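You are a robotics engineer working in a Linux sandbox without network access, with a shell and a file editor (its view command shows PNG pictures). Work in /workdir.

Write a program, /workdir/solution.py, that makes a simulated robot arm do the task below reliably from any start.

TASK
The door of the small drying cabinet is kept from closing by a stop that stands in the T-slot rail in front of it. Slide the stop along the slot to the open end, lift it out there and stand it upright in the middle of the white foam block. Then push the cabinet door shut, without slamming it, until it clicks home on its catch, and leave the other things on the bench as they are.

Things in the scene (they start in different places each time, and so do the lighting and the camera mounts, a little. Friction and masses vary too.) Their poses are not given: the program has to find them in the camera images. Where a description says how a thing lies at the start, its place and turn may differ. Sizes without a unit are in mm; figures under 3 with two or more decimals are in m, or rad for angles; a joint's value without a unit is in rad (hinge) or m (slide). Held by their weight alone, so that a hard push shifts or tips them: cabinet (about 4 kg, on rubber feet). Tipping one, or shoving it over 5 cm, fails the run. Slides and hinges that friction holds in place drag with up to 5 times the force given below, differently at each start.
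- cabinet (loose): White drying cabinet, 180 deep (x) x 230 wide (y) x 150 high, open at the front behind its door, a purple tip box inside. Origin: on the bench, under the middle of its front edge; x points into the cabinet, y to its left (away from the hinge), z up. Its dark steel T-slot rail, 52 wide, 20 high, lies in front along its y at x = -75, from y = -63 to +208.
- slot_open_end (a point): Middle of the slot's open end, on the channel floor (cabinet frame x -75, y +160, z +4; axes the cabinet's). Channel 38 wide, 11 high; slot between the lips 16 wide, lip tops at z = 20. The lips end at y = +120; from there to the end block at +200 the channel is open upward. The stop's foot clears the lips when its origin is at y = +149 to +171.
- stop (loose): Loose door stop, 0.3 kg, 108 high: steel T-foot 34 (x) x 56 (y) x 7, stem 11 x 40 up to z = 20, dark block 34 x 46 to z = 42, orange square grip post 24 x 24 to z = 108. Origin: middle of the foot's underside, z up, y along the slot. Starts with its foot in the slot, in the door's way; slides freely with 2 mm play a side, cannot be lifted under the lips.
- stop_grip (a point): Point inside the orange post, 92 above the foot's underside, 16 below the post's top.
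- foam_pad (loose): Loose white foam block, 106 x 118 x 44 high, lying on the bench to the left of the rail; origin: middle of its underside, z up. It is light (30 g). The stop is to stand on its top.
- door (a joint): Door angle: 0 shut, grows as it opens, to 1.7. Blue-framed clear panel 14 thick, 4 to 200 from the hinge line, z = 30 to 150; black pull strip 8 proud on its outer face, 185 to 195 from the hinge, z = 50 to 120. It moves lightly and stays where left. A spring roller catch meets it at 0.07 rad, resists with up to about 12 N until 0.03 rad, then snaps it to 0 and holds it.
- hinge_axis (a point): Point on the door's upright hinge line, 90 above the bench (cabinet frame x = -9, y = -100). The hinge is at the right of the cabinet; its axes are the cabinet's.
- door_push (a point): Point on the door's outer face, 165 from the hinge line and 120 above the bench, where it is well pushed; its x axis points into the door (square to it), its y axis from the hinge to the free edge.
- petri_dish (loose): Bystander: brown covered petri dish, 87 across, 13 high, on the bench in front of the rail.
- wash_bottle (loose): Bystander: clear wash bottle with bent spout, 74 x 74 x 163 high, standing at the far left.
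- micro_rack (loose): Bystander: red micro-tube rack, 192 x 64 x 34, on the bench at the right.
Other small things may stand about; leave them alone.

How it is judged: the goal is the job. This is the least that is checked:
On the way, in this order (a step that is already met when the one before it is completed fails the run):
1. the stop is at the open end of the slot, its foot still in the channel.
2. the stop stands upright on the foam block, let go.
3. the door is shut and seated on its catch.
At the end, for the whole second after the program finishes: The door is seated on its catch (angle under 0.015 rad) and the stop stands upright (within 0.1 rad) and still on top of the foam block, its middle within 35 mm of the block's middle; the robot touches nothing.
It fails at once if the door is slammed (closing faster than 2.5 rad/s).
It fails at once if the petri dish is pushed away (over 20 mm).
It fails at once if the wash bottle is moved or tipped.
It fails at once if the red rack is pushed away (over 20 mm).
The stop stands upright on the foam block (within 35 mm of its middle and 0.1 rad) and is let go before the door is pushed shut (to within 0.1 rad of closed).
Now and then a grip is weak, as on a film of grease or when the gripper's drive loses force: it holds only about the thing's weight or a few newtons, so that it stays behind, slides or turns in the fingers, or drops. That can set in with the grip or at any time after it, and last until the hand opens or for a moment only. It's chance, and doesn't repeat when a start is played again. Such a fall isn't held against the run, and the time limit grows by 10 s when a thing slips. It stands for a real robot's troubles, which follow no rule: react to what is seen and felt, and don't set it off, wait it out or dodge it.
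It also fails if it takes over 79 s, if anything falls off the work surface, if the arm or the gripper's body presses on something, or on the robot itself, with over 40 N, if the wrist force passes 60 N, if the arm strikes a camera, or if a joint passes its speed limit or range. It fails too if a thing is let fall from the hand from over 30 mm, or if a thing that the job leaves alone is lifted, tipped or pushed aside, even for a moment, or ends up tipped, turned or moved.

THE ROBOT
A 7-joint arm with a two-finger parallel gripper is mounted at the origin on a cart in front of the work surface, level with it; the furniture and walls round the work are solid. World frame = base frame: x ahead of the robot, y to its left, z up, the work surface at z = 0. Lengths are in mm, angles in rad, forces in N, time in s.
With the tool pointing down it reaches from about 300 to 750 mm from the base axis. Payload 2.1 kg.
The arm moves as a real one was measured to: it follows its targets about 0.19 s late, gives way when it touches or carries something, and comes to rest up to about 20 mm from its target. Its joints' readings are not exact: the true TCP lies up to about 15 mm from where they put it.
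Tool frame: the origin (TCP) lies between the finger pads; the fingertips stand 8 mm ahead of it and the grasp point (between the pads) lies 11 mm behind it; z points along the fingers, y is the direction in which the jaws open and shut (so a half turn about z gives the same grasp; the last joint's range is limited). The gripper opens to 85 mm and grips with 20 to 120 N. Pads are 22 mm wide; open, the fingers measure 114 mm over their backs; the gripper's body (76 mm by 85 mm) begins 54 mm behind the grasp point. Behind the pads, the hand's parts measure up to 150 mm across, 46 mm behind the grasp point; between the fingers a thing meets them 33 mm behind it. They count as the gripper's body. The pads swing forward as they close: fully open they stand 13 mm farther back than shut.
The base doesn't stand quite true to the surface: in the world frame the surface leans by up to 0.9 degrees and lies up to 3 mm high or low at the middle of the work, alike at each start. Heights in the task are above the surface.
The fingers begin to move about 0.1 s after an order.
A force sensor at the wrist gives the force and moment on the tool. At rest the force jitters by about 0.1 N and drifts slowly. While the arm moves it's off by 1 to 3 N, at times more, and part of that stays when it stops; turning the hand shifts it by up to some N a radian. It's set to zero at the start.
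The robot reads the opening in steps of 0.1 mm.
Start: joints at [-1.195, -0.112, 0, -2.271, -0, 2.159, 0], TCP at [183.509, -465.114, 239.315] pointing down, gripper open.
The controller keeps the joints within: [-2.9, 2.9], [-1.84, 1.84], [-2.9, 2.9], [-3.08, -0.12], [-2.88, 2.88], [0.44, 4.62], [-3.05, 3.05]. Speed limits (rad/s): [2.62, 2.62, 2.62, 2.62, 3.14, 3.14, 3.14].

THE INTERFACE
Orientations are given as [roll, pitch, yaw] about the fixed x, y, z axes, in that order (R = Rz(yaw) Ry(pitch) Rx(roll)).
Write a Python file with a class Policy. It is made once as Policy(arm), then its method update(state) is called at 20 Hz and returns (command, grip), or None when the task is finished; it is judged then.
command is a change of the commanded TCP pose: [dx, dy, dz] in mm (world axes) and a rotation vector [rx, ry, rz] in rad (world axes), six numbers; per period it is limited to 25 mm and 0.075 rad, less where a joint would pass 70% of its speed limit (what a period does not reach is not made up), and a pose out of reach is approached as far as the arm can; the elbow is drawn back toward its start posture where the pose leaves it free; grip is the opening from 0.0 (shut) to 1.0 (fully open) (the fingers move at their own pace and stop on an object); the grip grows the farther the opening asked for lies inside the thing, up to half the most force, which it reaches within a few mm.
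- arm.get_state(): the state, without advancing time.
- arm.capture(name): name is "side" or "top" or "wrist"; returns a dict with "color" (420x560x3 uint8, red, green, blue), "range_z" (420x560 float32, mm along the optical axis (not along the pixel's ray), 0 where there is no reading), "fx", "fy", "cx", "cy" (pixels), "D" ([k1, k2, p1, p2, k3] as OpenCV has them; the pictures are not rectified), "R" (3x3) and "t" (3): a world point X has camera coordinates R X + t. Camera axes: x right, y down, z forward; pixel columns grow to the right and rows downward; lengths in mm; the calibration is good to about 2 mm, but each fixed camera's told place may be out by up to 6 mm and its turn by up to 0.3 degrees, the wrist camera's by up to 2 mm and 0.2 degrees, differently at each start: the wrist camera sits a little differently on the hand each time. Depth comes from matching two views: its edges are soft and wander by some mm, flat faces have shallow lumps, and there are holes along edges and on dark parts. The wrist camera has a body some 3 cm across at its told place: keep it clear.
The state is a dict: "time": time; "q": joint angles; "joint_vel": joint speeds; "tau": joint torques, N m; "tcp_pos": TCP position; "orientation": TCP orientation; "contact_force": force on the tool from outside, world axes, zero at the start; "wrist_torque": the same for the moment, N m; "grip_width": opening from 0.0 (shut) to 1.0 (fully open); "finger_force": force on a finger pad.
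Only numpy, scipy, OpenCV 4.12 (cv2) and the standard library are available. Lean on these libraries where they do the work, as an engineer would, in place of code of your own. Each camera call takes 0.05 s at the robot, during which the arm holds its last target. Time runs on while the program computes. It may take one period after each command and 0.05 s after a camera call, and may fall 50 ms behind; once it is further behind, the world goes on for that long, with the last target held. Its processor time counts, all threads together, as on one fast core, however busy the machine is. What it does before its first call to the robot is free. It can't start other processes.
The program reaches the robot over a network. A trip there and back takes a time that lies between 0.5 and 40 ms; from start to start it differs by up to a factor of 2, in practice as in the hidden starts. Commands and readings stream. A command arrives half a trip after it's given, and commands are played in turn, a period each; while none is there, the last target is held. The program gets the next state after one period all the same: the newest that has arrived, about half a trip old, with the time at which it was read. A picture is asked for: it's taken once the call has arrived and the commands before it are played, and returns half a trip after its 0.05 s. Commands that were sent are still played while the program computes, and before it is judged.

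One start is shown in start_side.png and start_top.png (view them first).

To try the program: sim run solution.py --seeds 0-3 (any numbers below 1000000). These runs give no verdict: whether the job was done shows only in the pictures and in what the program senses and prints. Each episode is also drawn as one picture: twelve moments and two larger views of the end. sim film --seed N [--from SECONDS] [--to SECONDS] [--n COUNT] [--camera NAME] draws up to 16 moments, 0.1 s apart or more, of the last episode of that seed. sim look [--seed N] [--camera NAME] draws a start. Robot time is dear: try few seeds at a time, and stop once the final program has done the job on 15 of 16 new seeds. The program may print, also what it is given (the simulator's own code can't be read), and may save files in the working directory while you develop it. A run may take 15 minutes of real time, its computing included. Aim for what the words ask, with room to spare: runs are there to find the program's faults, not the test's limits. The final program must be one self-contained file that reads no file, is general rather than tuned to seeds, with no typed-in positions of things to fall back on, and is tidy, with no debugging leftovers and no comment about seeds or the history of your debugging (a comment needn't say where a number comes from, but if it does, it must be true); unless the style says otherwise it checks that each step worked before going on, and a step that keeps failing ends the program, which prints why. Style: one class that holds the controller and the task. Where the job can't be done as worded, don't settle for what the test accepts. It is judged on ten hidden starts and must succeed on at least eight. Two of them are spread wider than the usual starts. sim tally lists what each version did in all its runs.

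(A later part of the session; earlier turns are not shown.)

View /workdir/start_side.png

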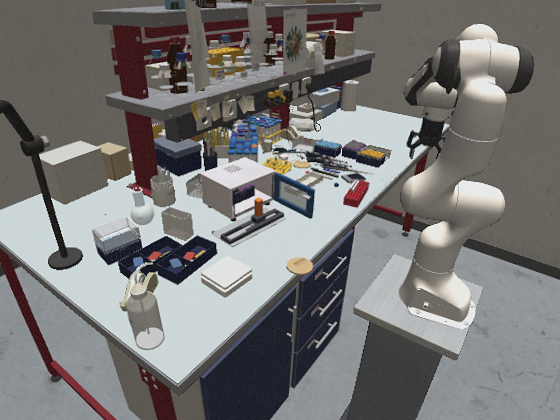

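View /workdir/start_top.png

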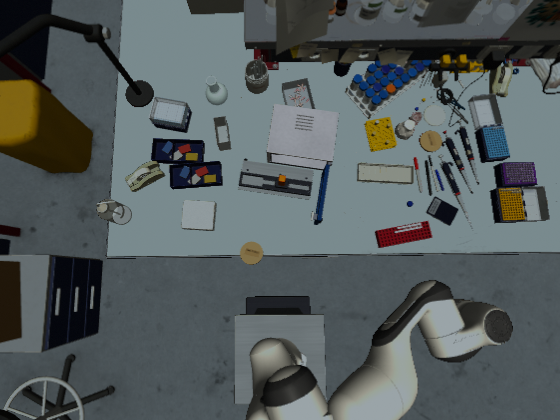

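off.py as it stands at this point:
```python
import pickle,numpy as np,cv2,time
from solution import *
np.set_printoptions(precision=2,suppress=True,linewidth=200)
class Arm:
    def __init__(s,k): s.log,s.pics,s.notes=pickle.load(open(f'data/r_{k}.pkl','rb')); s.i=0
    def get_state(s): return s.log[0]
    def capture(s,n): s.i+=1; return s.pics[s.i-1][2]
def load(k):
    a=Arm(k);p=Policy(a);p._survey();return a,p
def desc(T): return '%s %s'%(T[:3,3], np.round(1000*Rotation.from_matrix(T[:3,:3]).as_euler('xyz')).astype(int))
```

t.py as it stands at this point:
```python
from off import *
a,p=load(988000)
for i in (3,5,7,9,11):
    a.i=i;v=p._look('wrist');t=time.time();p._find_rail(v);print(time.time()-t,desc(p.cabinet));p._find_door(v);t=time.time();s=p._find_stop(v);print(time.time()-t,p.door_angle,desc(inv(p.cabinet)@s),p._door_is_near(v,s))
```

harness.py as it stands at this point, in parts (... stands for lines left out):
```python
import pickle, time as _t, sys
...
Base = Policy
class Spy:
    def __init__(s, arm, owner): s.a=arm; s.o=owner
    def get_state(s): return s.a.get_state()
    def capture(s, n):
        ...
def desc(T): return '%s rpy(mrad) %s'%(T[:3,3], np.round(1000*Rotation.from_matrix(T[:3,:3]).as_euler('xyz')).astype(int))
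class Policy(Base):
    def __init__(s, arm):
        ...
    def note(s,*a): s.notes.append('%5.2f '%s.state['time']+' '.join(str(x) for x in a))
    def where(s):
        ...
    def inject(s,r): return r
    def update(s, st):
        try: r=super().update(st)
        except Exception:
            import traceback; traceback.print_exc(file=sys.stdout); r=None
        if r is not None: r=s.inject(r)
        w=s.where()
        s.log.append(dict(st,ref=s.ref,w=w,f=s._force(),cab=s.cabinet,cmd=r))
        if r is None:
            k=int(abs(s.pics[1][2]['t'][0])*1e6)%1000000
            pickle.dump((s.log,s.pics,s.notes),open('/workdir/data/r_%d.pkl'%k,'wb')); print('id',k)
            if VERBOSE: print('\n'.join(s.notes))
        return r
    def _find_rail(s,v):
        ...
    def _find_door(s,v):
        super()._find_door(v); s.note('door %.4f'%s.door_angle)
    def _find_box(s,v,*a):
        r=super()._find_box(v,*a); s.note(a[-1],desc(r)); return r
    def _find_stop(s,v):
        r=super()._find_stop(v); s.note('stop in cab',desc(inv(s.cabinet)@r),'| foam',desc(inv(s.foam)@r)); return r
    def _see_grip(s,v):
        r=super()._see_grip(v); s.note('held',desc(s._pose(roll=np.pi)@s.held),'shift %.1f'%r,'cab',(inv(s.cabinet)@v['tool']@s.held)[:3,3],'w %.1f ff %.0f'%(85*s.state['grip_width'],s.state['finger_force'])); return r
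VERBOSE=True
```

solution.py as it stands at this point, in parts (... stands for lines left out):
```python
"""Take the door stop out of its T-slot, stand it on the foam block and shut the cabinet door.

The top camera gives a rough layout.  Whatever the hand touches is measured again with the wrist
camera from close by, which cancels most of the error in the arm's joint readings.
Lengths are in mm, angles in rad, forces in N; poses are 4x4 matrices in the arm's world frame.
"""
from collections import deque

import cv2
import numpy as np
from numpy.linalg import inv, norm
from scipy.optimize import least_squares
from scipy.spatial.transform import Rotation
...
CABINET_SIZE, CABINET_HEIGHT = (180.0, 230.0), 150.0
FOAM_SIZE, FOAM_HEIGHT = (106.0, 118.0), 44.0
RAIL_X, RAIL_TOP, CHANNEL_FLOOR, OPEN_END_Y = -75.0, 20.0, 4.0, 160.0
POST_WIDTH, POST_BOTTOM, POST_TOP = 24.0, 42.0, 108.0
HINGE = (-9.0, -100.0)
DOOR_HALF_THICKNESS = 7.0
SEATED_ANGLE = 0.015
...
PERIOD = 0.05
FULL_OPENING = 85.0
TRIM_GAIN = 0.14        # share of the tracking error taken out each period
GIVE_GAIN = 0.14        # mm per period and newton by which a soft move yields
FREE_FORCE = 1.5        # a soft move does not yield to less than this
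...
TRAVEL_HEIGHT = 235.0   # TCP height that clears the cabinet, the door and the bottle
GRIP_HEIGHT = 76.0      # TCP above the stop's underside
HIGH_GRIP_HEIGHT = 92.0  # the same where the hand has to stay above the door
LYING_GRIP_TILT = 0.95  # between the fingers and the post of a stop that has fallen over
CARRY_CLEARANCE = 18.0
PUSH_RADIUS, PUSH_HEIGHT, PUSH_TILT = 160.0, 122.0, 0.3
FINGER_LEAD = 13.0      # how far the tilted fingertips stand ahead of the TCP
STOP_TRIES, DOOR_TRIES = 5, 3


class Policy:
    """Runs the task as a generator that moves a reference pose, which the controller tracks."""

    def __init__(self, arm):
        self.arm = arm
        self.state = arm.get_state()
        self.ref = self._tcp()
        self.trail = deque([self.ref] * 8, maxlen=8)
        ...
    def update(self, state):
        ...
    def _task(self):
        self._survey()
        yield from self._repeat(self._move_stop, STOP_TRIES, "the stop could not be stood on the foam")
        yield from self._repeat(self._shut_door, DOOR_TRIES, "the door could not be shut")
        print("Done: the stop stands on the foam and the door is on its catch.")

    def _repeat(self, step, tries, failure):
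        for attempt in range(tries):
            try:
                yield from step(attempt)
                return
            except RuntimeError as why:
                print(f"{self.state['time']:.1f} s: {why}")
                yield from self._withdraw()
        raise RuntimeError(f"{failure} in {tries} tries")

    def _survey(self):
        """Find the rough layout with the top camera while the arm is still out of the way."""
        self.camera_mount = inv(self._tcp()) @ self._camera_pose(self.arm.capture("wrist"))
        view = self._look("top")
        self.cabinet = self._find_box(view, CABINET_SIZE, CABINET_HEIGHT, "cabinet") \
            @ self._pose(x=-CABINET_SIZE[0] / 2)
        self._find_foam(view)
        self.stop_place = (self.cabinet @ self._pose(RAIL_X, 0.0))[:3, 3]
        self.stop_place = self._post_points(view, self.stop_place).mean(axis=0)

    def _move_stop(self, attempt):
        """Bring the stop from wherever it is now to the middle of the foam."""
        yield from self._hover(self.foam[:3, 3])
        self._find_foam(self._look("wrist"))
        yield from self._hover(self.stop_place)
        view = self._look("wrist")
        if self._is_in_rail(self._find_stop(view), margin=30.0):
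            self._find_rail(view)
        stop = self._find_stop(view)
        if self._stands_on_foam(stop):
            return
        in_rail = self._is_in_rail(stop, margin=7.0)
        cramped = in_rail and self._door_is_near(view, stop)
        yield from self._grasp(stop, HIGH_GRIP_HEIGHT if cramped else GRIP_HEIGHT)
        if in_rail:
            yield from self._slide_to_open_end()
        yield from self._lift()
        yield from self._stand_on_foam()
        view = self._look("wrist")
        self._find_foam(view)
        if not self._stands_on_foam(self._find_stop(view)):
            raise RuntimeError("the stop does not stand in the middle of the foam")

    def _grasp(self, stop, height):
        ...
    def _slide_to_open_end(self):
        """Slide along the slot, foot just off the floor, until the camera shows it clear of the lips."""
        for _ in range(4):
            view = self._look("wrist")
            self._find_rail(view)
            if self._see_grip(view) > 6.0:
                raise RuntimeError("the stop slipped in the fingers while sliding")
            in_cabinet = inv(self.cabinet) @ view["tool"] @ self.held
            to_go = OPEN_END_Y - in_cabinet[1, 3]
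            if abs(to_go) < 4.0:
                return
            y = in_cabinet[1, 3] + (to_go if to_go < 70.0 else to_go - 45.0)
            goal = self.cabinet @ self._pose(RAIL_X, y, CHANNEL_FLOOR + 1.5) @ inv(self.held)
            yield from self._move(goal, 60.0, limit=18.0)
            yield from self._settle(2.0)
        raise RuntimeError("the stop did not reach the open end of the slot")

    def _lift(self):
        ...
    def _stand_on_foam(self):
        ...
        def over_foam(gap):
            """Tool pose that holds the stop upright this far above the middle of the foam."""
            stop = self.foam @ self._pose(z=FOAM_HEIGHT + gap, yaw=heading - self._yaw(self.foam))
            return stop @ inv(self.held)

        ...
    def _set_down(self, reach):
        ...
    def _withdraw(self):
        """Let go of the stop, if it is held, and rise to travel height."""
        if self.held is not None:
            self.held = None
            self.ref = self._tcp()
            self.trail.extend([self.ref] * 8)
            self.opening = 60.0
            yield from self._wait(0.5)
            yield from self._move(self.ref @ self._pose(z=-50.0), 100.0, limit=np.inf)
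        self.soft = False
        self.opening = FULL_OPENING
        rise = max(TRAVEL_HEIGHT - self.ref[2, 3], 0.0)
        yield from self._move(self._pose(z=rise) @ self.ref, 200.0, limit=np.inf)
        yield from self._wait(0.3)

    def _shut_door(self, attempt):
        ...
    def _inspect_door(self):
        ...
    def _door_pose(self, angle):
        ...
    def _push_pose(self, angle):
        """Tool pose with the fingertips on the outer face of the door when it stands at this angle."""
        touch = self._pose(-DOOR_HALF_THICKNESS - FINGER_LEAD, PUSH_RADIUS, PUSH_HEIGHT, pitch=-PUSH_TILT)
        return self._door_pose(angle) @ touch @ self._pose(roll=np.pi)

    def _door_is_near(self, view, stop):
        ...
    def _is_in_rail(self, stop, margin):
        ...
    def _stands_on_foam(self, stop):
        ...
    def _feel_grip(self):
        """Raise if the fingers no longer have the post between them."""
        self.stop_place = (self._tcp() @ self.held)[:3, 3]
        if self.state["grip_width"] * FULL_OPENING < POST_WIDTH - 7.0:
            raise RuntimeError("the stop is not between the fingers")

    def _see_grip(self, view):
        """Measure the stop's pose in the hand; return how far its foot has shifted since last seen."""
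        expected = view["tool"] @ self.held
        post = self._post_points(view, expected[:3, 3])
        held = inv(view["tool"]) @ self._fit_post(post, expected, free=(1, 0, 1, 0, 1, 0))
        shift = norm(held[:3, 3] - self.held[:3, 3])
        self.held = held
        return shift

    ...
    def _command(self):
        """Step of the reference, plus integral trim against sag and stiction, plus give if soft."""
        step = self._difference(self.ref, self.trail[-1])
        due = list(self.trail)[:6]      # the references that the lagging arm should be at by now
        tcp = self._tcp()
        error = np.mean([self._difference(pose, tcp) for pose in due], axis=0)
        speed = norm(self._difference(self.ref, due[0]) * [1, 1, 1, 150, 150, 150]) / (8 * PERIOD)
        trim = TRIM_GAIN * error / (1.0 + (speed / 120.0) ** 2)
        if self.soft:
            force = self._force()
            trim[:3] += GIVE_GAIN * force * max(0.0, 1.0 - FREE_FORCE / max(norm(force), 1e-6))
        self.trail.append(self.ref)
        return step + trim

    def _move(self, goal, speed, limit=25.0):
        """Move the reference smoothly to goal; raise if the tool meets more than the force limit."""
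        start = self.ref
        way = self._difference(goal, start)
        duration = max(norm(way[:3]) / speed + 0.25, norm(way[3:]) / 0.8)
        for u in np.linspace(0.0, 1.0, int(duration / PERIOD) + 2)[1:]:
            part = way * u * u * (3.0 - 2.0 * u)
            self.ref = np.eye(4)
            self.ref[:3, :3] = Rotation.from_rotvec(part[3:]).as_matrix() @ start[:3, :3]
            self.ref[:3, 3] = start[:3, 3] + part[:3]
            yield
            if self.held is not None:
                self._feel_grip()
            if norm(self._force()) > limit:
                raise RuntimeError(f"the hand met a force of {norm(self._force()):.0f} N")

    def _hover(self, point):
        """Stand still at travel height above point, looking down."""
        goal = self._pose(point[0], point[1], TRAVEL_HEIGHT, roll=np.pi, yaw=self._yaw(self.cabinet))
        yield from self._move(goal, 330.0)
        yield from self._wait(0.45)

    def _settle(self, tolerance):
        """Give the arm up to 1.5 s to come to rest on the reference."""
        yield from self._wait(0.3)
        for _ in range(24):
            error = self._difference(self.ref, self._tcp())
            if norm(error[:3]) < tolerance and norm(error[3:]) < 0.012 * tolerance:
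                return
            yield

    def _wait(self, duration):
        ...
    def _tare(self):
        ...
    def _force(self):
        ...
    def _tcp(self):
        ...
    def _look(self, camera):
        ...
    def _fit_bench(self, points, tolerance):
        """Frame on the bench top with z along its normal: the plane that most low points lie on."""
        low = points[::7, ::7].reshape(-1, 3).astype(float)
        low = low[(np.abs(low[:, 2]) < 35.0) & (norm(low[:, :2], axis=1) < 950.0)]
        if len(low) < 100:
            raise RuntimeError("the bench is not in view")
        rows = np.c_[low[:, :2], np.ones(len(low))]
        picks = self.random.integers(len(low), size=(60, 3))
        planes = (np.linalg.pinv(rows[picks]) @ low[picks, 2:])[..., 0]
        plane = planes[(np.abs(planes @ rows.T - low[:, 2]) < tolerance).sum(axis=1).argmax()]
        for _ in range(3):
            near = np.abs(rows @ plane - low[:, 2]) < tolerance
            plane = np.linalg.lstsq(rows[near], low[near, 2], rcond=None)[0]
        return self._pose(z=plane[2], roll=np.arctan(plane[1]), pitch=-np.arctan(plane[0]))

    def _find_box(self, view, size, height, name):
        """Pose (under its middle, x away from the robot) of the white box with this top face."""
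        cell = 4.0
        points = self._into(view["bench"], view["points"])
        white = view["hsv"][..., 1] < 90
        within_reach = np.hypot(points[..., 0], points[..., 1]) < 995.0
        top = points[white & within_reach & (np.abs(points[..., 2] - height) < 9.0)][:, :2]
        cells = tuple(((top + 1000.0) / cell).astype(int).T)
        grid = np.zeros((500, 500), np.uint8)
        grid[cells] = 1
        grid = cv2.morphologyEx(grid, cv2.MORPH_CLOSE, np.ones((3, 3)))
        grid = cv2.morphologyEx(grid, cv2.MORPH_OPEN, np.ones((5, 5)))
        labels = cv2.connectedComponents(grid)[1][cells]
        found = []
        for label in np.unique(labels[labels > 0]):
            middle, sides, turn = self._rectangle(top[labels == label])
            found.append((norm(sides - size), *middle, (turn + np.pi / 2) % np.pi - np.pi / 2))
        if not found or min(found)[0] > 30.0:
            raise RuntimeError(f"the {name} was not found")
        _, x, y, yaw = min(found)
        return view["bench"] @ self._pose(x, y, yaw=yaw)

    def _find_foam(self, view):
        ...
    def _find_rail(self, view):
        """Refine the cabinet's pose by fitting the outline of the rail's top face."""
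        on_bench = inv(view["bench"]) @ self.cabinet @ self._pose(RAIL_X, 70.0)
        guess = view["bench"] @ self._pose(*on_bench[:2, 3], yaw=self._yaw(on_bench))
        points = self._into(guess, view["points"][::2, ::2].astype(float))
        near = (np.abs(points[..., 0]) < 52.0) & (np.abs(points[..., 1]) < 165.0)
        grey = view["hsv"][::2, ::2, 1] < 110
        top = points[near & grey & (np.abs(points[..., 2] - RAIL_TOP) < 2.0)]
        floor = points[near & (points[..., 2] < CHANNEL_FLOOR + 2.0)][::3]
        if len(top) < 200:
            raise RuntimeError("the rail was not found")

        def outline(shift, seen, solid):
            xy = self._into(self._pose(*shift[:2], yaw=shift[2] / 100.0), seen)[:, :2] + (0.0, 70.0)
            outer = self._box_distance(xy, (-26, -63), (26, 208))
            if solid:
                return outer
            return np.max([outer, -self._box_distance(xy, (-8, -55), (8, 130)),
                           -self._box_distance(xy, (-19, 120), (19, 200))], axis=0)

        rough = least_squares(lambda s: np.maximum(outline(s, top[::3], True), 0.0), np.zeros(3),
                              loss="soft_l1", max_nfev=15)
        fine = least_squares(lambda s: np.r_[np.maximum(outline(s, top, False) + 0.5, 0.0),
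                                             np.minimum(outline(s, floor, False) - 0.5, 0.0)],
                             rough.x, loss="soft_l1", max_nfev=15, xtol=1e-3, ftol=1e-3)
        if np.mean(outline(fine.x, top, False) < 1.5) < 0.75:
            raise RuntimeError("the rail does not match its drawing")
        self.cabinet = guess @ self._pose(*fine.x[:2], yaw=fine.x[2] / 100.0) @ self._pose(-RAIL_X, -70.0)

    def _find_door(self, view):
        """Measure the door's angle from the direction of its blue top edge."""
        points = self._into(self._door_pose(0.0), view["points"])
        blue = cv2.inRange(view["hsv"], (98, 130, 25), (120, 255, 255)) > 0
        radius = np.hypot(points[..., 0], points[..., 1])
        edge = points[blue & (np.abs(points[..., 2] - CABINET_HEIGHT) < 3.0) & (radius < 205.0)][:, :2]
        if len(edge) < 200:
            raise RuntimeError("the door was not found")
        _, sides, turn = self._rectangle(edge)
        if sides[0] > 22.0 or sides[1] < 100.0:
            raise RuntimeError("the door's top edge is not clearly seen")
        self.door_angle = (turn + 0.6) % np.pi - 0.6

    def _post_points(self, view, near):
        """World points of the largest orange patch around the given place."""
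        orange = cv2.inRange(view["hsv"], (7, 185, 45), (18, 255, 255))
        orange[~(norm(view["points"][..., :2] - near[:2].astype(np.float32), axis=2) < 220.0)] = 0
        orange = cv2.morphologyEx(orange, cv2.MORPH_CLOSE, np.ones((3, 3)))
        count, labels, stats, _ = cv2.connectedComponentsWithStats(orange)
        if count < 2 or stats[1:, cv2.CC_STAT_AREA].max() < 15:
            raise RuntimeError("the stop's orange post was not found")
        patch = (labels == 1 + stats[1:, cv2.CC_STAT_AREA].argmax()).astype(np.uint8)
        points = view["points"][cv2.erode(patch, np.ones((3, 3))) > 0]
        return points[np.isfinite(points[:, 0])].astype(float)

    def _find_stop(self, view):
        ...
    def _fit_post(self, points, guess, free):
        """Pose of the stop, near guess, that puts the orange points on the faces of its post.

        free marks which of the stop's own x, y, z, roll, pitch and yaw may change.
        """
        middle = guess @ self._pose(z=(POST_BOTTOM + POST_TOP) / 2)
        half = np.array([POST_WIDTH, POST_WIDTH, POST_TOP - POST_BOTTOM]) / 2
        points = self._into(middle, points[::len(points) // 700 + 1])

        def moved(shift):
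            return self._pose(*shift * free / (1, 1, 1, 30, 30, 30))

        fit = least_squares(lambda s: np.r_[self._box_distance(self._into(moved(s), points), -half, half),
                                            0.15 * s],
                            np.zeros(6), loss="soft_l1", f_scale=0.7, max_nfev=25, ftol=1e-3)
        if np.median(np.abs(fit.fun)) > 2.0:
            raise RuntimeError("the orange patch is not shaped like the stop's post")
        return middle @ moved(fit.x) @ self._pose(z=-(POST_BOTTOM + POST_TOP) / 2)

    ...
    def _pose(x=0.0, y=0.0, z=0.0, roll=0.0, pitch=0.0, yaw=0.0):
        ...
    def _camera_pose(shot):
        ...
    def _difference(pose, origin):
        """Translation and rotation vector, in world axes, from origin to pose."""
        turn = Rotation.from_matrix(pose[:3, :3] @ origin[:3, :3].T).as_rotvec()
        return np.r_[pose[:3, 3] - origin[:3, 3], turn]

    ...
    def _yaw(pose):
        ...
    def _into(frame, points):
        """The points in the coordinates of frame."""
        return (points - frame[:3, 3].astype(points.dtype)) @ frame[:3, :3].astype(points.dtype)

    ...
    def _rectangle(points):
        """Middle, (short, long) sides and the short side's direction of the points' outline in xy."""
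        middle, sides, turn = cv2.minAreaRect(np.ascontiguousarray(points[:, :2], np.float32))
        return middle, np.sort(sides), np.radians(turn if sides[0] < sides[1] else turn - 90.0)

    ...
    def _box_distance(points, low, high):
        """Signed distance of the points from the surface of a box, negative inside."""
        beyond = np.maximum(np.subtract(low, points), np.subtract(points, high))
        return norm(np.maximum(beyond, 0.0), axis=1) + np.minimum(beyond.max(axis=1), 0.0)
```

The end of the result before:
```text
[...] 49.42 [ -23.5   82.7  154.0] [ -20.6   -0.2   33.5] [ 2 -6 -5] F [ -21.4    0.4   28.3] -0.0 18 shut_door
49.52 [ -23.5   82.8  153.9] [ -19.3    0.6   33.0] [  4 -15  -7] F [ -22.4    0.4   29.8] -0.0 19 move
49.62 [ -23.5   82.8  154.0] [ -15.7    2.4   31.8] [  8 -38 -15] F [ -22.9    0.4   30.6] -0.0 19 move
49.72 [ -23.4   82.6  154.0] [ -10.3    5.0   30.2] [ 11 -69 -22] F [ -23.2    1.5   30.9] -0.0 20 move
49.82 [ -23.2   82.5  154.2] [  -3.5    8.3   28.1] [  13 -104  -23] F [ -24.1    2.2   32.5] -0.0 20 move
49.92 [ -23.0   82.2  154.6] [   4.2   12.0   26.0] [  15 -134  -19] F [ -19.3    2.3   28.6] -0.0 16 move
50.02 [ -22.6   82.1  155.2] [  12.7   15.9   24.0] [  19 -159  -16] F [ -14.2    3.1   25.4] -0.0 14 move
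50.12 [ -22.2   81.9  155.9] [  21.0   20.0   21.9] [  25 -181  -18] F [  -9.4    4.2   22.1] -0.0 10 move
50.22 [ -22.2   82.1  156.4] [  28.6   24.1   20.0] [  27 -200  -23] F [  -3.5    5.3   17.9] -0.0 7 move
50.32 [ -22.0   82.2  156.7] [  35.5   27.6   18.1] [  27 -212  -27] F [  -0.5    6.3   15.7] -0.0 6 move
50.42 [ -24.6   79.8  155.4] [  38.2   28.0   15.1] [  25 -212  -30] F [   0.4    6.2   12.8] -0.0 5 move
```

```bash
cd /workdir; cat > t.py <<'E'
from off import *
for k,idx in (('3a',(-5,-4,-3,-2,-1)),('3b',(-1,)),('3c',(-1,))):
  a,p=load(k)
  for i in idx:
    a.i=len(a.pics)+i;v=p._look('wrist');p._find_rail(v)
    P=p._into(p._door_pose(0.),v['points']);blue=cv2.inRange(v['hsv'],(98,130,25),(120,255,255))>0
    r=np.hypot(P[...,0],P[...,1]);e=P[blue&(abs(P[...,2]-150)<3)&(r<205)]
    vx,vy=cv2.fitLine(np.ascontiguousarray(e[:,:2]),cv2.DIST_HUBER,0,.01,.01)[:2,0]
    rr=np.hypot(e[:,0],e[:,1]);an=np.arctan2(-e[:,0],e[:,1])
    print(k,i,len(e),p._rectangle(e)[1:],'line %.4f'%np.arctan(-vx/vy),'hinge %.4f'%np.median(an[rr>80]),np.median(e[:,2]))
    hs=v['hsv'];H=p._into(v['bench'],v['points'])[...,2];m=(abs(H-13)<4)&(hs[...,0]>7)&(hs[...,0]<25)&(hs[...,1]>80)
    if m.any():print('   petri',np.percentile(hs[m],[5,50,95],axis=0).T.ravel())
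E
python3 t.py
```

```text
3a -5 6955 (array([ 15.53, 172.88]), np.float64(1.4744570069934981)) line 1.4753 hinge 1.4579 150.22723
   petri [ 18.    18.    19.   121.   132.   136.   139.   199.   210.05]
3a -4 4775 (array([ 23.18, 195.42]), np.float64(0.018442775458800024)) line 0.0827 hinge 0.0954 150.3183
   petri [ 17.   18.   19.  121.  131.  137.  136.4 200.  208. ]
3a -3 4750 (array([ 19.82, 194.64]), np.float64(0.04052352051281076)) line 0.0733 hinge 0.0941 150.31038
   petri [ 17.  18.  19. 121. 131. 137. 129. 197. 206.]
3a -2 4054 (array([ 27.49, 169.34]), np.float64(0.06952562774463948)) line 0.0800 hinge 0.0948 150.25543
   petri [ 17.  18.  19. 120. 132. 137. 124. 199. 206.]
3a -1 4267 (array([ 23.63, 194.28]), np.float64(0.014827525956639052)) line 0.0798 hinge 0.0957 150.33276
   petri [ 18.    18.    19.   119.   131.   136.   143.75 199.   207.  ]
3b -1 7585 (array([ 15.45, 195.08]), np.float64(-0.0014172011740856665)) line -0.0014 hinge 0.0089 150.25108
   petri [ 24.  24.  24.  99.  99.  99. 207. 207. 207.]
3c -1 7657 (array([ 15.75, 195.74]), np.float64(0.0033807685711525035)) line -0.0001 hinge 0.0087 150.23267
   petri [ 22.1   23.    23.9  107.35 110.5  113.65 157.75 182.5  207.25]
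```

```bash
cd /workdir; cat > solution.py <<'E'
"""Take the door stop out of its T-slot, stand it on the foam block and shut the cabinet door.

The top camera gives a rough layout.  Whatever the hand touches is measured again with the wrist
camera from close by, which cancels most of the error in the arm's joint readings.
A step that fails raises RuntimeError; the hand then withdraws and the step starts from a new look.
Lengths are in mm, angles in rad, forces in N; poses are 4x4 matrices in the arm's world frame.
"""
from collections import deque

import cv2
import numpy as np
from numpy.linalg import inv, norm
from scipy.optimize import least_squares
from scipy.spatial.transform import Rotation

# The things, in their own frames.
CABINET_SIZE, CABINET_HEIGHT = (180.0, 230.0), 150.0
FOAM_SIZE, FOAM_HEIGHT = (106.0, 118.0), 44.0
RAIL_X, RAIL_TOP, CHANNEL_FLOOR, OPEN_END_Y = -75.0, 20.0, 4.0, 160.0
POST_WIDTH, POST_BOTTOM, POST_TOP = 24.0, 42.0, 108.0
POST_MIDDLE = (POST_BOTTOM + POST_TOP) / 2
HINGE = (-9.0, -100.0)
DOOR_FACE = -7.0            # x of the outer face in the door's frame
CATCH_ANGLE, SEATED_ANGLE = 0.07, 0.015

# The hand, as boxes in the tool frame with some room around them: fingers, links, body, camera.
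HAND = (((-14, 24, -50), (14, 54, 8)), ((-14, -54, -50), (14, -24, 8)), ((-23, -78, -105), (23, 78, -50)),
        ((-42, -47, -220), (42, 47, -62)), ((-100, -25, -160), (-40, 30, -112)))
FULL_OPENING, APPROACH_OPENING = 85.0, 56.0
FINGERTIP = 8.0             # ahead of the TCP
FIRM_GRIP = 40.0            # finger force below which a grip counts as weak

# The controller.
PERIOD = 0.05
TRIM_GAIN = 0.14            # share of the tracking error taken out each period
GIVE_GAIN = 0.14            # mm per period and newton by which a soft move yields
FREE_FORCE = 1.5            # a soft move does not yield to less than this

# The plan.
TRAVEL_HEIGHT = 235.0       # TCP height that clears the cabinet, the door and the bottle
GRIP_HEIGHT = 76.0          # TCP above the stop's underside
CARRY_GAP = 24.0            # the carried stop's underside above the foam's top
PUSH_RADIUS, PUSH_HEIGHT, PUSH_TILT = 172.0, 129.0, 0.3
PUSH_LEAD = 13.0            # from the TCP to the door's face when the tilted fingertips touch it
DOOR_RATE = 0.48            # rad/s; the catch sticks if the door creeps onto it
STOP_TRIES, DOOR_TRIES = 5, 3


class Policy:
    """Runs the task as a generator that moves a reference pose, which the controller tracks."""

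    def __init__(self, arm):
        self.arm = arm
        self.state = arm.get_state()
        self.ref = self._tcp()
        self.trail = deque([self.ref] * 8, maxlen=8)
        self.opening = FULL_OPENING
        self.force_zero = np.zeros(3)
        self.forces = deque([np.zeros(3)], maxlen=5)
        self.soft = False
        self.rays = {}
        self.random = np.random.default_rng(0)
        self.camera_mount = self.cabinet = self.foam = None
        self.stop_place = None  # where the stop was last seen or held
        self.held = None        # pose of the stop in the tool frame while it is gripped
        self.steps = self._task()

    def update(self, state):
        missed = round((state["time"] - self.state["time"]) / PERIOD) - 1
        self.trail.extend([self.ref] * missed)
        self.state = state
        self.forces.append(np.array(state["contact_force"]))
        try:
            next(self.steps)
        except StopIteration:
            return None
        except RuntimeError as why:
            print(f"Giving up: {why}.")
            return None
        return self._command(), self.opening / FULL_OPENING

    # ---------------------------------------------------------------- the task

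    def _task(self):
        self._survey()
        yield from self._repeat(self._move_stop, STOP_TRIES, "the stop was not stood on the foam")
        yield from self._repeat(self._shut_door, DOOR_TRIES, "the door was not shut")
        print("Done: the stop stands on the foam and the door is on its catch.")

    def _repeat(self, step, tries, failure):
        for attempt in range(tries):
            try:
                yield from step(first=attempt == 0)
                return
            except RuntimeError as why:
                print(f"{self.state['time']:.1f} s: {why}.")
                if self._is_holding():
                    yield from self._set_down(reach=130.0, speed=40.0)
                yield from self._withdraw()
        raise RuntimeError(f"{failure} in {tries} tries")

    def _survey(self):
        """Find the rough layout with the top camera while the arm is still out of the way."""
        self.camera_mount = inv(self._tcp()) @ self._camera_pose(self.arm.capture("wrist"))
        view = self._look("top")
        roof = self._find_box(view, CABINET_SIZE, CABINET_HEIGHT, "cabinet")
        self.cabinet = roof @ self._pose(x=-CABINET_SIZE[0] / 2)
        self._find_foam(view)
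        self.stop_place = (self.cabinet @ self._pose(RAIL_X, 40.0))[:3, 3]

    # ---------------------------------------------------------------- the stop

    def _move_stop(self, first):
        """Bring the stop from wherever it is now to the middle of the foam."""
        if first or norm((self.stop_place - self.foam[:3, 3])[:2]) < 200.0:
            yield from self._hover(self.foam[:3, 3])
            self._find_foam(self._look("wrist"))
        view, stop = yield from self._inspect_stop()
        if self._stands_on_foam(stop):
            return
        in_rail = self._is_in_rail(stop)
        turn, tilt = (0.0, 0.0) if in_rail else self._choose_grip(view, stop)
        yield from self._grasp(stop @ self._pose(yaw=turn), tilt)
        if in_rail:
            yield from self._slide_to_open_end()
        yield from self._lift()
        yield from self._carry()
        yield from self._stand_on_foam()

    def _inspect_stop(self):
        """Look down on the stop, moving closer if it is far off the middle of the picture."""
        for _ in range(2):
            yield from self._hover(self.stop_place)
            view = self._look("wrist")
            self.stop_place = self._post_points(view).mean(axis=0)
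            if norm((self.stop_place - self.ref[:3, 3])[:2]) < 70.0:
                break
        x, y, _ = self._into(self.cabinet, self.stop_place)
        if abs(x - RAIL_X) < 45.0 and y < 200.0:
            self._find_rail(view)
        return view, self._find_stop(view)

    def _choose_grip(self, view, stop):
        """Turn about the post and tilt off it of a grip on a dropped stop that leaves the hand room."""
        lean = np.arccos(stop[2, 2])
        if lean < 0.45:
            options = [(0.0, 0.0), (np.pi / 2, 0.0), (-np.pi / 2, 0.0)]
        else:
            options = [(0.0, max(lean - hand_lean, 0.0)) for hand_lean in (0.62, 0.45, 0.28)]
        points = view["points"][::3, ::3][view["height"][::3, ::3] > 8.0]
        points = points[self._box_distance(self._into(stop, points), (-20, -20, 0), (20, 20, POST_TOP)) > 5.0]
        points = points[self._into(view["tool"], points)[:, 2] > 25.0]
        for turn, tilt in options:
            in_tool = self._into(stop @ self._pose(yaw=turn) @ self._grip_pose(tilt), points)
            if sum(np.sum(self._box_distance(in_tool, *box) < 0.0) for box in HAND) < 12:
                return turn, tilt
        raise RuntimeError("there is no room for the hand around the stop")

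    def _grip_pose(self, tilt):
        """The tool in the stop's frame, with the jaws across the post."""
        return self._pose(z=GRIP_HEIGHT, pitch=-tilt) @ self._pose(roll=np.pi)

    def _grasp(self, stop, tilt):
        grip = self._grip_pose(tilt)
        self.opening = APPROACH_OPENING
        ready = self._within_wrist_range(stop @ grip) @ self._pose(z=-62.0)
        if norm(self._difference(ready, self.ref)[3:]) > 0.3:
            yield from self._travel(ready)
        yield from self._move(ready, 200.0)
        yield from self._settle(3.0)
        free = (1, 1, 1, 0, 0, 0) if self._is_in_rail(stop) else (1, 1, 1, 1, 1, 0)
        stop = self._fit_post(self._post_points(self._look("wrist")), [stop], free)
        self._tare()
        yield from self._move(self._within_wrist_range(stop @ grip), 70.0, limit=10.0)
        yield from self._settle(2.0)
        self._tare()
        self.soft = True
        self.opening = 0.0
        yield from self._wait(0.7)
        self.held = inv(grip)
        self._feel_grip()
        self._see_grip(self._look("wrist"))

    def _slide_to_open_end(self):
        """Slide along the slot, foot just off the floor, until the camera shows it clear of the lips."""
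        for _ in range(5):
            view = self._look("wrist")
            self._find_rail(view)
            if self._see_grip(view) > 6.0:
                raise RuntimeError("the stop slipped in the fingers while sliding")
            y = (inv(self.cabinet) @ view["tool"] @ self.held)[1, 3]
            if abs(OPEN_END_Y - y) < 4.0:
                return
            y = OPEN_END_Y if y > OPEN_END_Y - 70.0 else OPEN_END_Y - 45.0
            goal = self.cabinet @ self._pose(RAIL_X, y, CHANNEL_FLOOR + 1.5) @ inv(self.held)
            yield from self._move(goal, 60.0, limit=14.0)
            yield from self._settle(2.5)
        raise RuntimeError("the stop did not reach the open end of the slot")

    def _lift(self):
        """Take the stop's weight and check the grip while it can still be put straight back."""
        yield from self._move(self._pose(z=9.0) @ self.ref, 40.0, limit=14.0)
        yield from self._settle(4.5)
        if self._see_grip(self._look("wrist")) > 4.0 or self.state["finger_force"] < FIRM_GRIP:
            raise RuntimeError("the grip is too weak to lift the stop")
        yield from self._move(self._pose(z=24.0) @ self.ref, 50.0, limit=14.0)
        yield from self._wait(0.2)
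        self.soft = False

    def _carry(self):
        """Bring the stop, upright, above the foam, making up for any slip before it gets there."""
        if (self.ref @ self.held)[2, 2] < 0.95 or norm((self.stop_place - self.foam[:3, 3])[:2]) < 150.0:
            heading = np.arctan2(self.foam[1, 3], self.foam[0, 3])
            yield from self._move(self._pose(z=130.0) @ self.ref, 130.0)
            yield from self._move(self._over_foam(100.0, heading), 150.0)
        else:
            heading = self._yaw(self.ref)
            goal = self._over_foam(CARRY_GAP, heading)
            yield from self._move(self._pose(z=goal[2, 3] - self.ref[2, 3]) @ self.ref, 80.0, limit=14.0)
            back = self.ref[:3, 3] - goal[:3, 3]
            yield from self._move(self._pose(*(125.0 * back / norm(back))) @ goal, 150.0, limit=14.0)
        yield from self._wait(0.3)
        self._see_grip(self._look("wrist"))
        goal = self._over_foam(CARRY_GAP, heading)
        if goal[2, 3] > self.ref[2, 3] + 4.0:
            yield from self._move(self._pose(z=goal[2, 3] - self.ref[2, 3]) @ self.ref, 80.0, limit=14.0)
        yield from self._move(goal, 140.0, limit=14.0)
        yield from self._settle(3.0)

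    def _stand_on_foam(self):
        """Lower the stop until the foam takes its weight, let go, and see that it stands there."""
        view = self._look("wrist")
        self._see_grip(view)
        self._find_foam(view)
        yield from self._move(self._over_foam(8.0, self._yaw(self.ref @ self.held)), 50.0, limit=14.0)
        landed = yield from self._set_down(reach=30.0, speed=18.0)
        if not landed:
            raise RuntimeError("the foam was not felt under the stop")
        yield from self._withdraw()
        yield from self._hover(self.foam[:3, 3])
        view = self._look("wrist")
        self._find_foam(view)
        if not self._stands_on_foam(self._find_stop(view)):
            raise RuntimeError("the stop does not stand in the middle of the foam")

    def _over_foam(self, gap, heading):
        """Tool pose that holds the stop upright this far above the middle of the foam."""
        stop = self.foam @ self._pose(z=FOAM_HEIGHT + gap, yaw=heading - self._yaw(self.foam))
        return stop @ inv(self.held)

    def _set_down(self, reach, speed):
        """Lower the held stop until something carries it; return whether something does."""
        yield from self._wait(0.25)
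        self._tare()
        self.soft = False
        for _ in range(round(reach / speed / PERIOD)):
            if self._force()[2] > 3.5 or not self._is_holding():
                break
            self.ref = self._pose(z=-speed * PERIOD) @ self.ref
            yield
        return self._force()[2] > 3.5

    def _is_in_rail(self, stop):
        x, y, z = self._into(self.cabinet, stop[:3, 3])
        return stop[2, 2] > 0.97 and abs(x - RAIL_X) < 7.0 and -63.0 < y < 200.0 and z < RAIL_TOP - 5.0

    def _stands_on_foam(self, stop):
        on_foam = inv(self.foam) @ stop
        return (on_foam[2, 2] > np.cos(0.09) and norm(on_foam[:2, 3]) < 20.0
                and abs(on_foam[2, 3] - FOAM_HEIGHT) < 6.0)

    def _is_holding(self):
        return self.held is not None and self.state["grip_width"] * FULL_OPENING > POST_WIDTH - 7.0

    def _feel_grip(self):
        self.stop_place = (self._tcp() @ self.held @ self._pose(z=POST_MIDDLE))[:3, 3]
        if not self._is_holding():
            raise RuntimeError("the stop is not between the fingers")

    def _see_grip(self, view):
        """Measure the stop's pose in the hand; return how far its foot has shifted since last seen."""
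        expected = view["tool"] @ self.held
        swung = [view["tool"] @ self._pose(pitch=pitch) @ self.held for pitch in (0.5, -0.5, 1.0, -1.0)]
        held = inv(view["tool"]) @ self._fit_post(self._post_points(view), [expected] + swung,
                                                  free=(1, 0, 1, 0, 1, 0))
        shift = norm(held[:3, 3] - self.held[:3, 3])
        self.held = held
        if inv(held)[2, 3] > POST_TOP - 4.0:
            raise RuntimeError("the stop has nearly slipped out of the fingers")
        return shift

    # ---------------------------------------------------------------- the door

    def _shut_door(self, first):
        angle = yield from self._inspect_door(x=-80.0 if first else -25.0)
        if angle > 2 * CATCH_ANGLE:
            yield from self._swing_door(angle)
        elif angle > SEATED_ANGLE:
            yield from self._press_door_home(angle)
        yield from self._withdraw()
        angle = yield from self._inspect_door(x=-15.0)
        if angle > SEATED_ANGLE:
            raise RuntimeError(f"the door is still open by {angle:.3f} rad")

    def _inspect_door(self, x):
        """Return the door's angle as seen from above this x of the cabinet's frame."""
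        self.opening = 0.0
        yield from self._hover((self.cabinet @ self._pose(x, 0.0))[:3, 3])
        view = self._look("wrist")
        self._find_rail(view)
        return self._find_door(view)

    def _swing_door(self, angle):
        """Push the door round with the closed fingertips at one even pace, right over its catch."""
        angle += 0.16
        yield from self._travel(self._push_pose(angle))
        self._tare()
        yield from self._move(self._push_pose(angle), 120.0, limit=12.0)
        yield from self._wait(0.2)
        self._tare()
        rate = 0.0
        while angle > -0.08:
            rate = min(rate + 0.04, DOOR_RATE)
            angle -= rate * PERIOD
            self.ref = self._push_pose(angle)
            yield
            if norm(self._force()) > 15.0:
                break
        self.soft = True
        yield from self._wait(0.3)
        yield from self._move(self._push_pose(max(angle, 0.0) + 0.2), 120.0, limit=np.inf)

    def _press_door_home(self, angle):
        """Press a stuck door over its catch by its top edge: bearing down keeps the cabinet in place."""
        edge = (self._door_pose(angle) @ self._pose(DOOR_FACE, 182.0, CABINET_HEIGHT, pitch=-0.72)
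                @ self._pose(roll=np.pi) @ self._pose(z=-FINGERTIP))
        ready = edge @ self._pose(z=-16.0)
        yield from self._travel(ready)
        yield from self._move(ready, 100.0, limit=12.0)
        yield from self._settle(2.5)
        self._tare()
        self.soft = True
        for _ in range(100):
            door = self._into(self._door_pose(0.0), (self._tcp() @ self._pose(z=FINGERTIP))[:3, 3])
            pressure = norm(self._force())
            if pressure > 33.0 or (pressure > 8.0 and door[0] > DOOR_FACE - 3.0):
                break
            self.ref = self.ref @ self._pose(z=0.9)
            yield
        yield from self._move(ready, 120.0, limit=np.inf)

    def _door_pose(self, angle):
        return self.cabinet @ self._pose(*HINGE, yaw=angle)

    def _push_pose(self, angle):
        """Tool pose with the fingertips on the outer face of the door when it stands at this angle."""
        touch = self._pose(DOOR_FACE - PUSH_LEAD, PUSH_RADIUS, PUSH_HEIGHT, pitch=-PUSH_TILT)
        return self._door_pose(angle) @ touch @ self._pose(roll=np.pi)

    # ---------------------------------------------------------------- motion

    def _command(self):
        """Step of the reference, plus integral trim against sag and stiction, plus give if soft."""
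        step = self._difference(self.ref, self.trail[-1])
        due = list(self.trail)[:6]      # the references that the lagging arm should be at by now
        tcp = self._tcp()
        error = np.mean([self._difference(pose, tcp) for pose in due], axis=0)
        speed = norm(self._difference(self.ref, due[0]) * (1, 1, 1, 150, 150, 150)) / (8 * PERIOD)
        trim = TRIM_GAIN * error / (1.0 + (speed / 120.0) ** 2)
        if self.soft:
            force = self._force()
            trim[:3] += GIVE_GAIN * force * (1.0 - FREE_FORCE / max(norm(force), FREE_FORCE))
        self.trail.append(self.ref)
        return step + trim

    def _move(self, goal, speed, limit=25.0):
        """Move the reference smoothly to goal; raise if the tool meets more than the force limit."""
        start = self.ref
        way = self._difference(goal, start)
        if np.allclose(way, 0.0):
            return
        duration = max(norm(way[:3]) / speed + 0.25, norm(way[3:]) / 0.9)
        for u in np.linspace(0.0, 1.0, int(duration / PERIOD) + 2)[1:]:
            part = way * u * u * (3.0 - 2.0 * u)
            self.ref = self._pose(*(start[:3, 3] + part[:3]))
            self.ref[:3, :3] = Rotation.from_rotvec(part[3:]).as_matrix() @ start[:3, :3]
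            yield
            if self.held is not None:
                self._feel_grip()
            if norm(self._force()) > limit:
                raise RuntimeError(f"the hand met a force of {norm(self._force()):.0f} N")

    def _travel(self, goal):
        """Move to travel height above goal, turning the way round that the last joint allows."""
        goal = self._pose(z=TRAVEL_HEIGHT - goal[2, 3]) @ goal
        twist = self._twist(goal) - self._twist(self.ref)
        if abs(twist) > 2.4:
            yield from self._move(self._turned(self.ref, twist / 2), 330.0)
        yield from self._move(goal, 330.0)

    def _hover(self, point):
        """Stand still at travel height above point, looking down."""
        yield from self._travel(self._pose(*point, roll=np.pi, yaw=self._yaw(self.cabinet)))
        yield from self._wait(0.45)

    def _withdraw(self):
        """Let go of the stop, if it is held, and rise to travel height."""
        if self.held is not None:
            self.held = None
            self.ref = self._tcp()
            self.trail.extend([self.ref] * 8)
            self.opening = APPROACH_OPENING
            yield from self._wait(0.45)
            yield from self._move(self.ref @ self._pose(z=-50.0), 110.0, limit=np.inf)
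            self.opening = FULL_OPENING
        self.soft = False
        rise = max(TRAVEL_HEIGHT - self.ref[2, 3], 0.0)
        yield from self._move(self._pose(z=rise) @ self.ref, 220.0, limit=np.inf)

    def _twist(self, tool):
        """Heading of the tool relative to its bearing from the base: about what the last joint turns."""
        return (self._yaw(tool) - np.arctan2(tool[1, 3], tool[0, 3]) + np.pi) % (2 * np.pi) - np.pi

    def _within_wrist_range(self, tool):
        twist = self._twist(tool)
        return self._turned(tool, np.clip(twist, -2.85, 2.85) - twist)

    def _turned(self, pose, angle):
        """The pose turned on the spot about the vertical."""
        return self._pose(*pose[:3, 3], yaw=angle) @ self._pose(*-pose[:3, 3]) @ pose

    def _settle(self, tolerance):
        """Give the arm up to 1.5 s to come to rest on the reference."""
        yield from self._wait(0.3)
        for _ in range(24):
            error = self._difference(self.ref, self._tcp())
            if norm(error[:3]) < tolerance and norm(error[3:]) < 0.012 * tolerance:
                return
            yield

    def _wait(self, duration):
        for _ in range(round(duration / PERIOD)):
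            yield

    def _tare(self):
        self.force_zero = np.mean(self.forces, axis=0)

    def _force(self):
        return np.mean(list(self.forces)[-2:], axis=0) - self.force_zero

    def _tcp(self):
        return self._pose(*self.state["tcp_pos"], *self.state["orientation"])

    # ---------------------------------------------------------------- perception

    def _look(self, camera):
        """Take a picture; return its colours, world points and heights, and the bench's and tool's frames."""
        shot = self.arm.capture(camera)
        depth = shot["range_z"]
        if camera not in self.rays:
            matrix = np.array([[shot["fx"], 0, shot["cx"]], [0, shot["fy"], shot["cy"]], [0, 0, 1]])
            pixels = np.indices(depth.shape, np.float32)[::-1].reshape(2, -1).T.copy()
            flat = cv2.undistortPoints(pixels[:, None], matrix, np.asarray(shot["D"]))
            self.rays[camera] = cv2.convertPointsToHomogeneous(flat).reshape(*depth.shape, 3)
        pose = self._camera_pose(shot)
        points = cv2.transform(self.rays[camera] * np.where(depth > 0, depth, np.nan)[..., None], pose[:3])
        bench = self._fit_bench(points, 1.5 if camera == "wrist" else 4.0)
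        return {"hsv": cv2.cvtColor(shot["color"], cv2.COLOR_RGB2HSV), "points": points,
                "height": cv2.transform(points, inv(bench)[2:3]), "bench": bench,
                "tool": pose @ inv(self.camera_mount) if camera == "wrist" else self._tcp()}

    def _fit_bench(self, points, tolerance):
        """Frame on the bench top with z along its normal: the plane that most low points lie on."""
        low = points[::7, ::7].reshape(-1, 3).astype(float)
        low = low[(np.abs(low[:, 2]) < 35.0) & (norm(low[:, :2], axis=1) < 950.0)]
        if len(low) < 100:
            raise RuntimeError("the bench is not in view")
        rows = np.c_[low[:, :2], np.ones(len(low))]
        picks = self.random.integers(len(low), size=(80, 3))
        planes = (np.linalg.pinv(rows[picks]) @ low[picks, 2:])[..., 0]
        plane = planes[(np.abs(planes @ rows.T - low[:, 2]) < tolerance).sum(axis=1).argmax()]
        for _ in range(3):
            near = np.abs(rows @ plane - low[:, 2]) < tolerance
            plane = np.linalg.lstsq(rows[near], low[near, 2], rcond=None)[0]
        return self._pose(z=plane[2], roll=np.arctan(plane[1]), pitch=-np.arctan(plane[0]))

    def _find_box(self, view, size, height, name, region=True):
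        """Pose (under its middle, x away from the robot) of the white box with this top face."""
        white = view["hsv"][..., 1] < 90
        top = self._into(view["bench"], view["points"][region & white & (np.abs(view["height"] - height) < 9.0)])
        top = top[norm(top[:, :2], axis=1) < 995.0, :2]
        cells = tuple(((top + 1000.0) / 4.0).astype(int).T)
        grid = np.zeros((500, 500), np.uint8)
        grid[cells] = 1
        grid = cv2.morphologyEx(grid, cv2.MORPH_CLOSE, np.ones((3, 3)))
        grid = cv2.morphologyEx(grid, cv2.MORPH_OPEN, np.ones((5, 5)))
        labels = cv2.connectedComponents(grid)[1][cells]
        found = []
        for label in np.unique(labels[labels > 0]):
            middle, sides, turn = self._rectangle(top[labels == label])
            found.append((norm(sides - size), *middle, (turn + np.pi / 2) % np.pi - np.pi / 2))
        if not found or min(found)[0] > 30.0:
            raise RuntimeError(f"the {name} was not found")
        _, x, y, yaw = min(found)
        return view["bench"] @ self._pose(x, y, yaw=yaw)

    def _find_foam(self, view):
        left_of_cabinet = self._into(self.cabinet, view["points"])[..., 1] > CABINET_SIZE[1] / 2
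        self.foam = self._find_box(view, FOAM_SIZE, FOAM_HEIGHT, "foam block", left_of_cabinet)

    def _find_rail(self, view):
        """Refine the cabinet's pose by fitting the outline of the rail's top face."""
        on_bench = inv(view["bench"]) @ self.cabinet @ self._pose(RAIL_X)
        guess = view["bench"] @ self._pose(*on_bench[:2, 3], yaw=self._yaw(on_bench))
        points = self._into(guess, view["points"][::2, ::2].astype(float))
        near = (np.abs(points[..., 0]) < 58.0) & (points[..., 1] > -100.0) & (points[..., 1] < 245.0)
        steel = (view["hsv"][::2, ::2, 1] < 110) & (view["hsv"][::2, ::2, 2] < 150)
        top = points[near & steel & (np.abs(points[..., 2] - RAIL_TOP) < 2.0)][::2]
        floor = points[near & (points[..., 2] < CHANNEL_FLOOR + 2.0)][::5]
        if len(top) < 100:
            raise RuntimeError("the rail was not found")

        def moved(shift):
            return self._pose(*shift[:2], yaw=shift[2] / 100.0)

        def outline(shift, seen, solid=False):
            xy = self._into(moved(shift), seen)[:, :2]
            outer = self._box_distance(xy, (-26, -63), (26, 208))
            if solid:
                return outer
            return np.max([outer, -self._box_distance(xy, (-8, -55), (8, 130)),
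                           -self._box_distance(xy, (-19, 120), (19, 200))], axis=0)

        rough = least_squares(lambda s: np.maximum(outline(s, top[::2], solid=True), 0.0), np.zeros(3),
                              loss="soft_l1", max_nfev=20).x
        fine = least_squares(lambda s: np.r_[np.maximum(outline(s, top) + 0.5, 0.0),
                                             np.minimum(outline(s, floor) - 0.5, 0.0)],
                             rough, loss="soft_l1", max_nfev=20, ftol=1e-3).x
        if np.mean(outline(fine, top) < 1.5) < 0.75:
            raise RuntimeError("what is seen does not match the rail")
        self.cabinet = guess @ moved(fine) @ self._pose(-RAIL_X)

    def _find_door(self, view):
        """The door's angle, from the direction of its blue top edge."""
        blue = cv2.inRange(view["hsv"], (98, 130, 20), (120, 255, 255)) > 0
        edge = view["points"][blue & (np.abs(view["height"] - CABINET_HEIGHT) < 3.0)]
        edge = self._into(self._door_pose(0.0), edge)[:, :2]
        edge = edge[norm(edge, axis=1) < 205.0]
        if len(edge) < 200 or self._rectangle(edge)[1][1] < 70.0:
            raise RuntimeError("the door was not found")
        dx, dy = cv2.fitLine(edge, cv2.DIST_HUBER, 0, 0.01, 0.01)[:2, 0]
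        return (np.arctan2(-dx, dy) + 0.6) % np.pi - 0.6

    def _post_points(self, view):
        """World points of the largest orange patch around where the stop is believed to be."""
        orange = cv2.inRange(view["hsv"], (7, 180, 40), (19, 255, 255))
        offset = view["points"][..., :2] - self.stop_place[:2].astype(np.float32)
        orange[~((np.hypot(offset[..., 0], offset[..., 1]) < 220.0) & (view["height"] > 12.0))] = 0
        orange = cv2.morphologyEx(orange, cv2.MORPH_CLOSE, np.ones((3, 3)))
        count, labels, stats, _ = cv2.connectedComponentsWithStats(cv2.erode(orange, np.ones((3, 3))))
        if count < 2 or stats[1:, cv2.CC_STAT_AREA].max() < 150:
            raise RuntimeError("the stop's orange post was not found")
        points = view["points"][labels == 1 + stats[1:, cv2.CC_STAT_AREA].argmax()]
        return points[np.isfinite(points[:, 0])].astype(float)

    def _find_stop(self, view):
        """Pose of the free stop: x away from the robot if it stands, x downward if it lies or leans."""
        post = self._post_points(view)
        self.stop_place = post.mean(axis=0)
        seen = self._into(view["bench"], post)
        summit = np.percentile(seen[:, 2], 90)
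        middle, _, turn = self._rectangle(seen[seen[:, 2] > summit - 4.0])
        guesses = [self._pose(*middle, summit - POST_TOP, yaw=turn)] if summit > 80.0 else []
        axis = np.linalg.svd(seen - seen.mean(axis=0), full_matrices=False)[2][0]
        middle = seen.mean(axis=0) - (0.0, 0.0, 8.0)
        ends = [self._pose(*middle, pitch=np.arccos(z), yaw=np.arctan2(y, x)) @ self._pose(z=-POST_MIDDLE)
                for x, y, z in (axis, -axis)]
        dark = self._into(view["bench"], view["points"][::2, ::2][view["hsv"][::2, ::2, 2] < 130])
        guesses.append(max(ends, key=lambda end: np.sum(self._box_distance(
            self._into(end, dark), (-30, -25, 18), (-8, 25, POST_BOTTOM)) < 0.0)))
        stop = self._fit_post(post, [view["bench"] @ guess for guess in guesses], free=(1, 1, 1, 1, 1, 1))
        if self._is_in_rail(stop):
            in_slot = self.cabinet @ self._pose(*self._into(self.cabinet, stop[:3, 3]))
            return self._fit_post(post, [in_slot], free=(1, 1, 1, 0, 0, 0))
        wanted = self.cabinet[:3, 0] if stop[2, 2] > np.cos(0.45) else (0.0, 0.0, -1.0)
        return max((stop @ self._pose(yaw=k * np.pi / 2) for k in range(4)), key=lambda pose: pose[:3, 0] @ wanted)

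    def _fit_post(self, points, guesses, free):
        """Pose of the stop that puts the orange points on its post, from the first guess that fits.

        free marks which of the stop's own x, y, z, roll, pitch and yaw may change.
        """
        points = points[::len(points) // 700 + 1]
        half = np.array([POST_WIDTH, POST_WIDTH, POST_TOP - POST_BOTTOM]) / 2

        def moved(shift):
            return self._pose(*shift * free / (1, 1, 1, 30, 30, 30))

        def misfit(shift, seen):
            return np.r_[self._box_distance(self._into(moved(shift), seen), -half, half), 0.15 * shift]

        for guess in guesses:
            middle = guess @ self._pose(z=POST_MIDDLE)
            fit = least_squares(misfit, np.zeros(6), args=(self._into(middle, points),),
                                loss="soft_l1", f_scale=0.7, max_nfev=30, ftol=1e-3)
            if np.mean(np.abs(fit.fun) < 2.0) > 0.8:
                return middle @ moved(fit.x) @ self._pose(z=-POST_MIDDLE)
        raise RuntimeError("the orange patch is not shaped like the stop's post")

    # ---------------------------------------------------------------- geometry

    @staticmethod
    def _pose(x=0.0, y=0.0, z=0.0, roll=0.0, pitch=0.0, yaw=0.0):
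        pose = np.eye(4)
        pose[:3, :3] = Rotation.from_euler("xyz", [roll, pitch, yaw]).as_matrix()
        pose[:3, 3] = x, y, z
        return pose

    @staticmethod
    def _camera_pose(shot):
        return inv(np.vstack([np.c_[shot["R"], shot["t"]], [0.0, 0.0, 0.0, 1.0]]))

    @staticmethod
    def _difference(pose, origin):
        """Translation and rotation vector, in world axes, from origin to pose."""
        turn = Rotation.from_matrix(pose[:3, :3] @ origin[:3, :3].T).as_rotvec()
        return np.r_[pose[:3, 3] - origin[:3, 3], turn]

    @staticmethod
    def _yaw(pose):
        return np.arctan2(pose[1, 0], pose[0, 0])

    @staticmethod
    def _into(frame, points):
        """The points in the coordinates of frame."""
        return (points - frame[:3, 3].astype(points.dtype)) @ frame[:3, :3].astype(points.dtype)

    @staticmethod
    def _rectangle(points):
        """Middle, (short, long) sides and the short side's direction of the points' outline in xy."""
        middle, sides, turn = cv2.minAreaRect(np.ascontiguousarray(points[:, :2], np.float32))
        return middle, np.sort(sides), np.radians(turn if sides[0] < sides[1] else turn - 90.0)

    @staticmethod
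    def _box_distance(points, low, high):
        """Signed distance of the points from the surface of a box, negative inside."""
        beyond = np.maximum(np.subtract(low, points), np.subtract(points, high))
        return norm(np.maximum(beyond, 0.0), axis=1) + np.minimum(beyond.max(axis=1), 0.0)
E
python3 - <<'E'
s=open('harness.py').read()
s=s.replace("super()._find_door(v); s.note('door %.4f'%s.door_angle)","r=super()._find_door(v); s.note('door %.4f'%r); return r")
s=s.replace("s.note(a[-1],","s.note(a[2],")
s=s.replace("VERBOSE=True","""    def _fit_post(s,*a,**k):
        r=super()._fit_post(*a,**k); h=np.array([12,12,33.]); d=s._box_distance(s._into(r@s._pose(z=75),a[0]),-h,h); s.q=np.mean(abs(d)<2); s.qmin=min(getattr(s,'qmin',1),s.q); return r
    def _choose_grip(s,*a):
        r=super()._choose_grip(*a); s.note('grip',r); return r
    def summary(s):
        L=s.log; mx=lambda key,f:max([f(l) for l in L if key in l['w']] or [0])
        print('F grasp %.1f slide %.1f lift %.1f carry %.1f place %.1f swing %.1f press %.1f | fitq %.2f'%(*[mx(k,lambda l:norm(l['f'])) for k in('grasp','slide','lift','carry','stand_on','swing','press')],s.qmin))
        w=[l['time'] for l in L if any(k in l['w'] for k in('slide','lift','carry')) and l['finger_force']<45]
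        if w: print('weak ff',w[0],w[-1])
        for key in('stop in','door'):
            n=[x for x in s.notes if key in x]
            if n: print(n[0]); print(n[-1])
        r=[x for x in s.notes if 'rail' in x]; print('\\n'.join(r[-2:]))
VERBOSE=False""")
s=s.replace("            if VERBOSE: print('\\n'.join(s.notes))","            if VERBOSE: print('\\n'.join(s.notes))\n            s.summary()")
open('harness.py','w').write(s)
E
cat solution.py harness.py > dev.py; sim run dev.py --seeds 0-1
```

```text
seed 0: ran (36.13 s, 0.05 s of it while the program computed)
  peaks (forces smoothed over 0.04 s; joint_speed as a share of its limit): {'wrist_N': 19.4, 'joint_speed': 0.54}
  printed:
    Done: the stop stands on the foam and the door is on its catch.
    id 227622
    F grasp 9.0 slide 3.2 lift 2.9 carry 3.3 place 5.0 swing 21.8 press 0.0 | fitq 0.97
     5.45 stop in cab [-74.9  62.8   4. ] rpy(mrad) [0 0 0] | foam [ 266.8 -271.7   -3.2] rpy(mrad) [-21   8 251]
    22.91 stop in cab [-262.9  386.6   54. ] rpy(mrad) [  8 -16  15] | foam [ 1.   2.6 44.2] rpy(mrad) [ -4  -9 274]
    25.03 door 1.4094
    34.70 door 0.0005
    25.03 rail [691.8 -93.9   8.5] rpy(mrad) [ -36  -27 -172] 64ms
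    34.70 rail [690.5 -96.3   6.9] rpy(mrad) [ -38  -27 -179] 32ms
seed 1: ran (37.7 s)
  peaks (forces smoothed over 0.04 s; joint_speed as a share of its limit): {'wrist_N': 16.26, 'joint_speed': 0.54}
  printed:
    Done: the stop stands on the foam and the door is on its catch.
    id 541496
    F grasp 8.6 slide 8.2 lift 5.0 carry 4.5 place 4.4 swing 16.0 press 0.0 | fitq 0.98
     5.90 stop in cab [-75.   34.9   4.9] rpy(mrad) [0 0 0] | foam [ 459.  -193.3    1.3] rpy(mrad) [ -18   20 1273]
    24.28 stop in cab [-26.2 519.9  52. ] rpy(mrad) [  1 -46 -39] | foam [ 0.7  2.6 45.2] rpy(mrad) [  -5  -33 1244]
    26.65 door 1.4151
    36.32 door -0.0048
    26.65 rail [ 638.5 -125.8    4.6] rpy(mrad) [-40 -11 199] 48ms
    36.32 rail [ 638.2 -127.3    3.6] rpy(mrad) [-42 -12 196] 24ms
seed 0 drawn, picture: /workdir/pics/film_12_0.png
seed 1 drawn, picture: /workdir/pics/film_12_1.png
2 run
```

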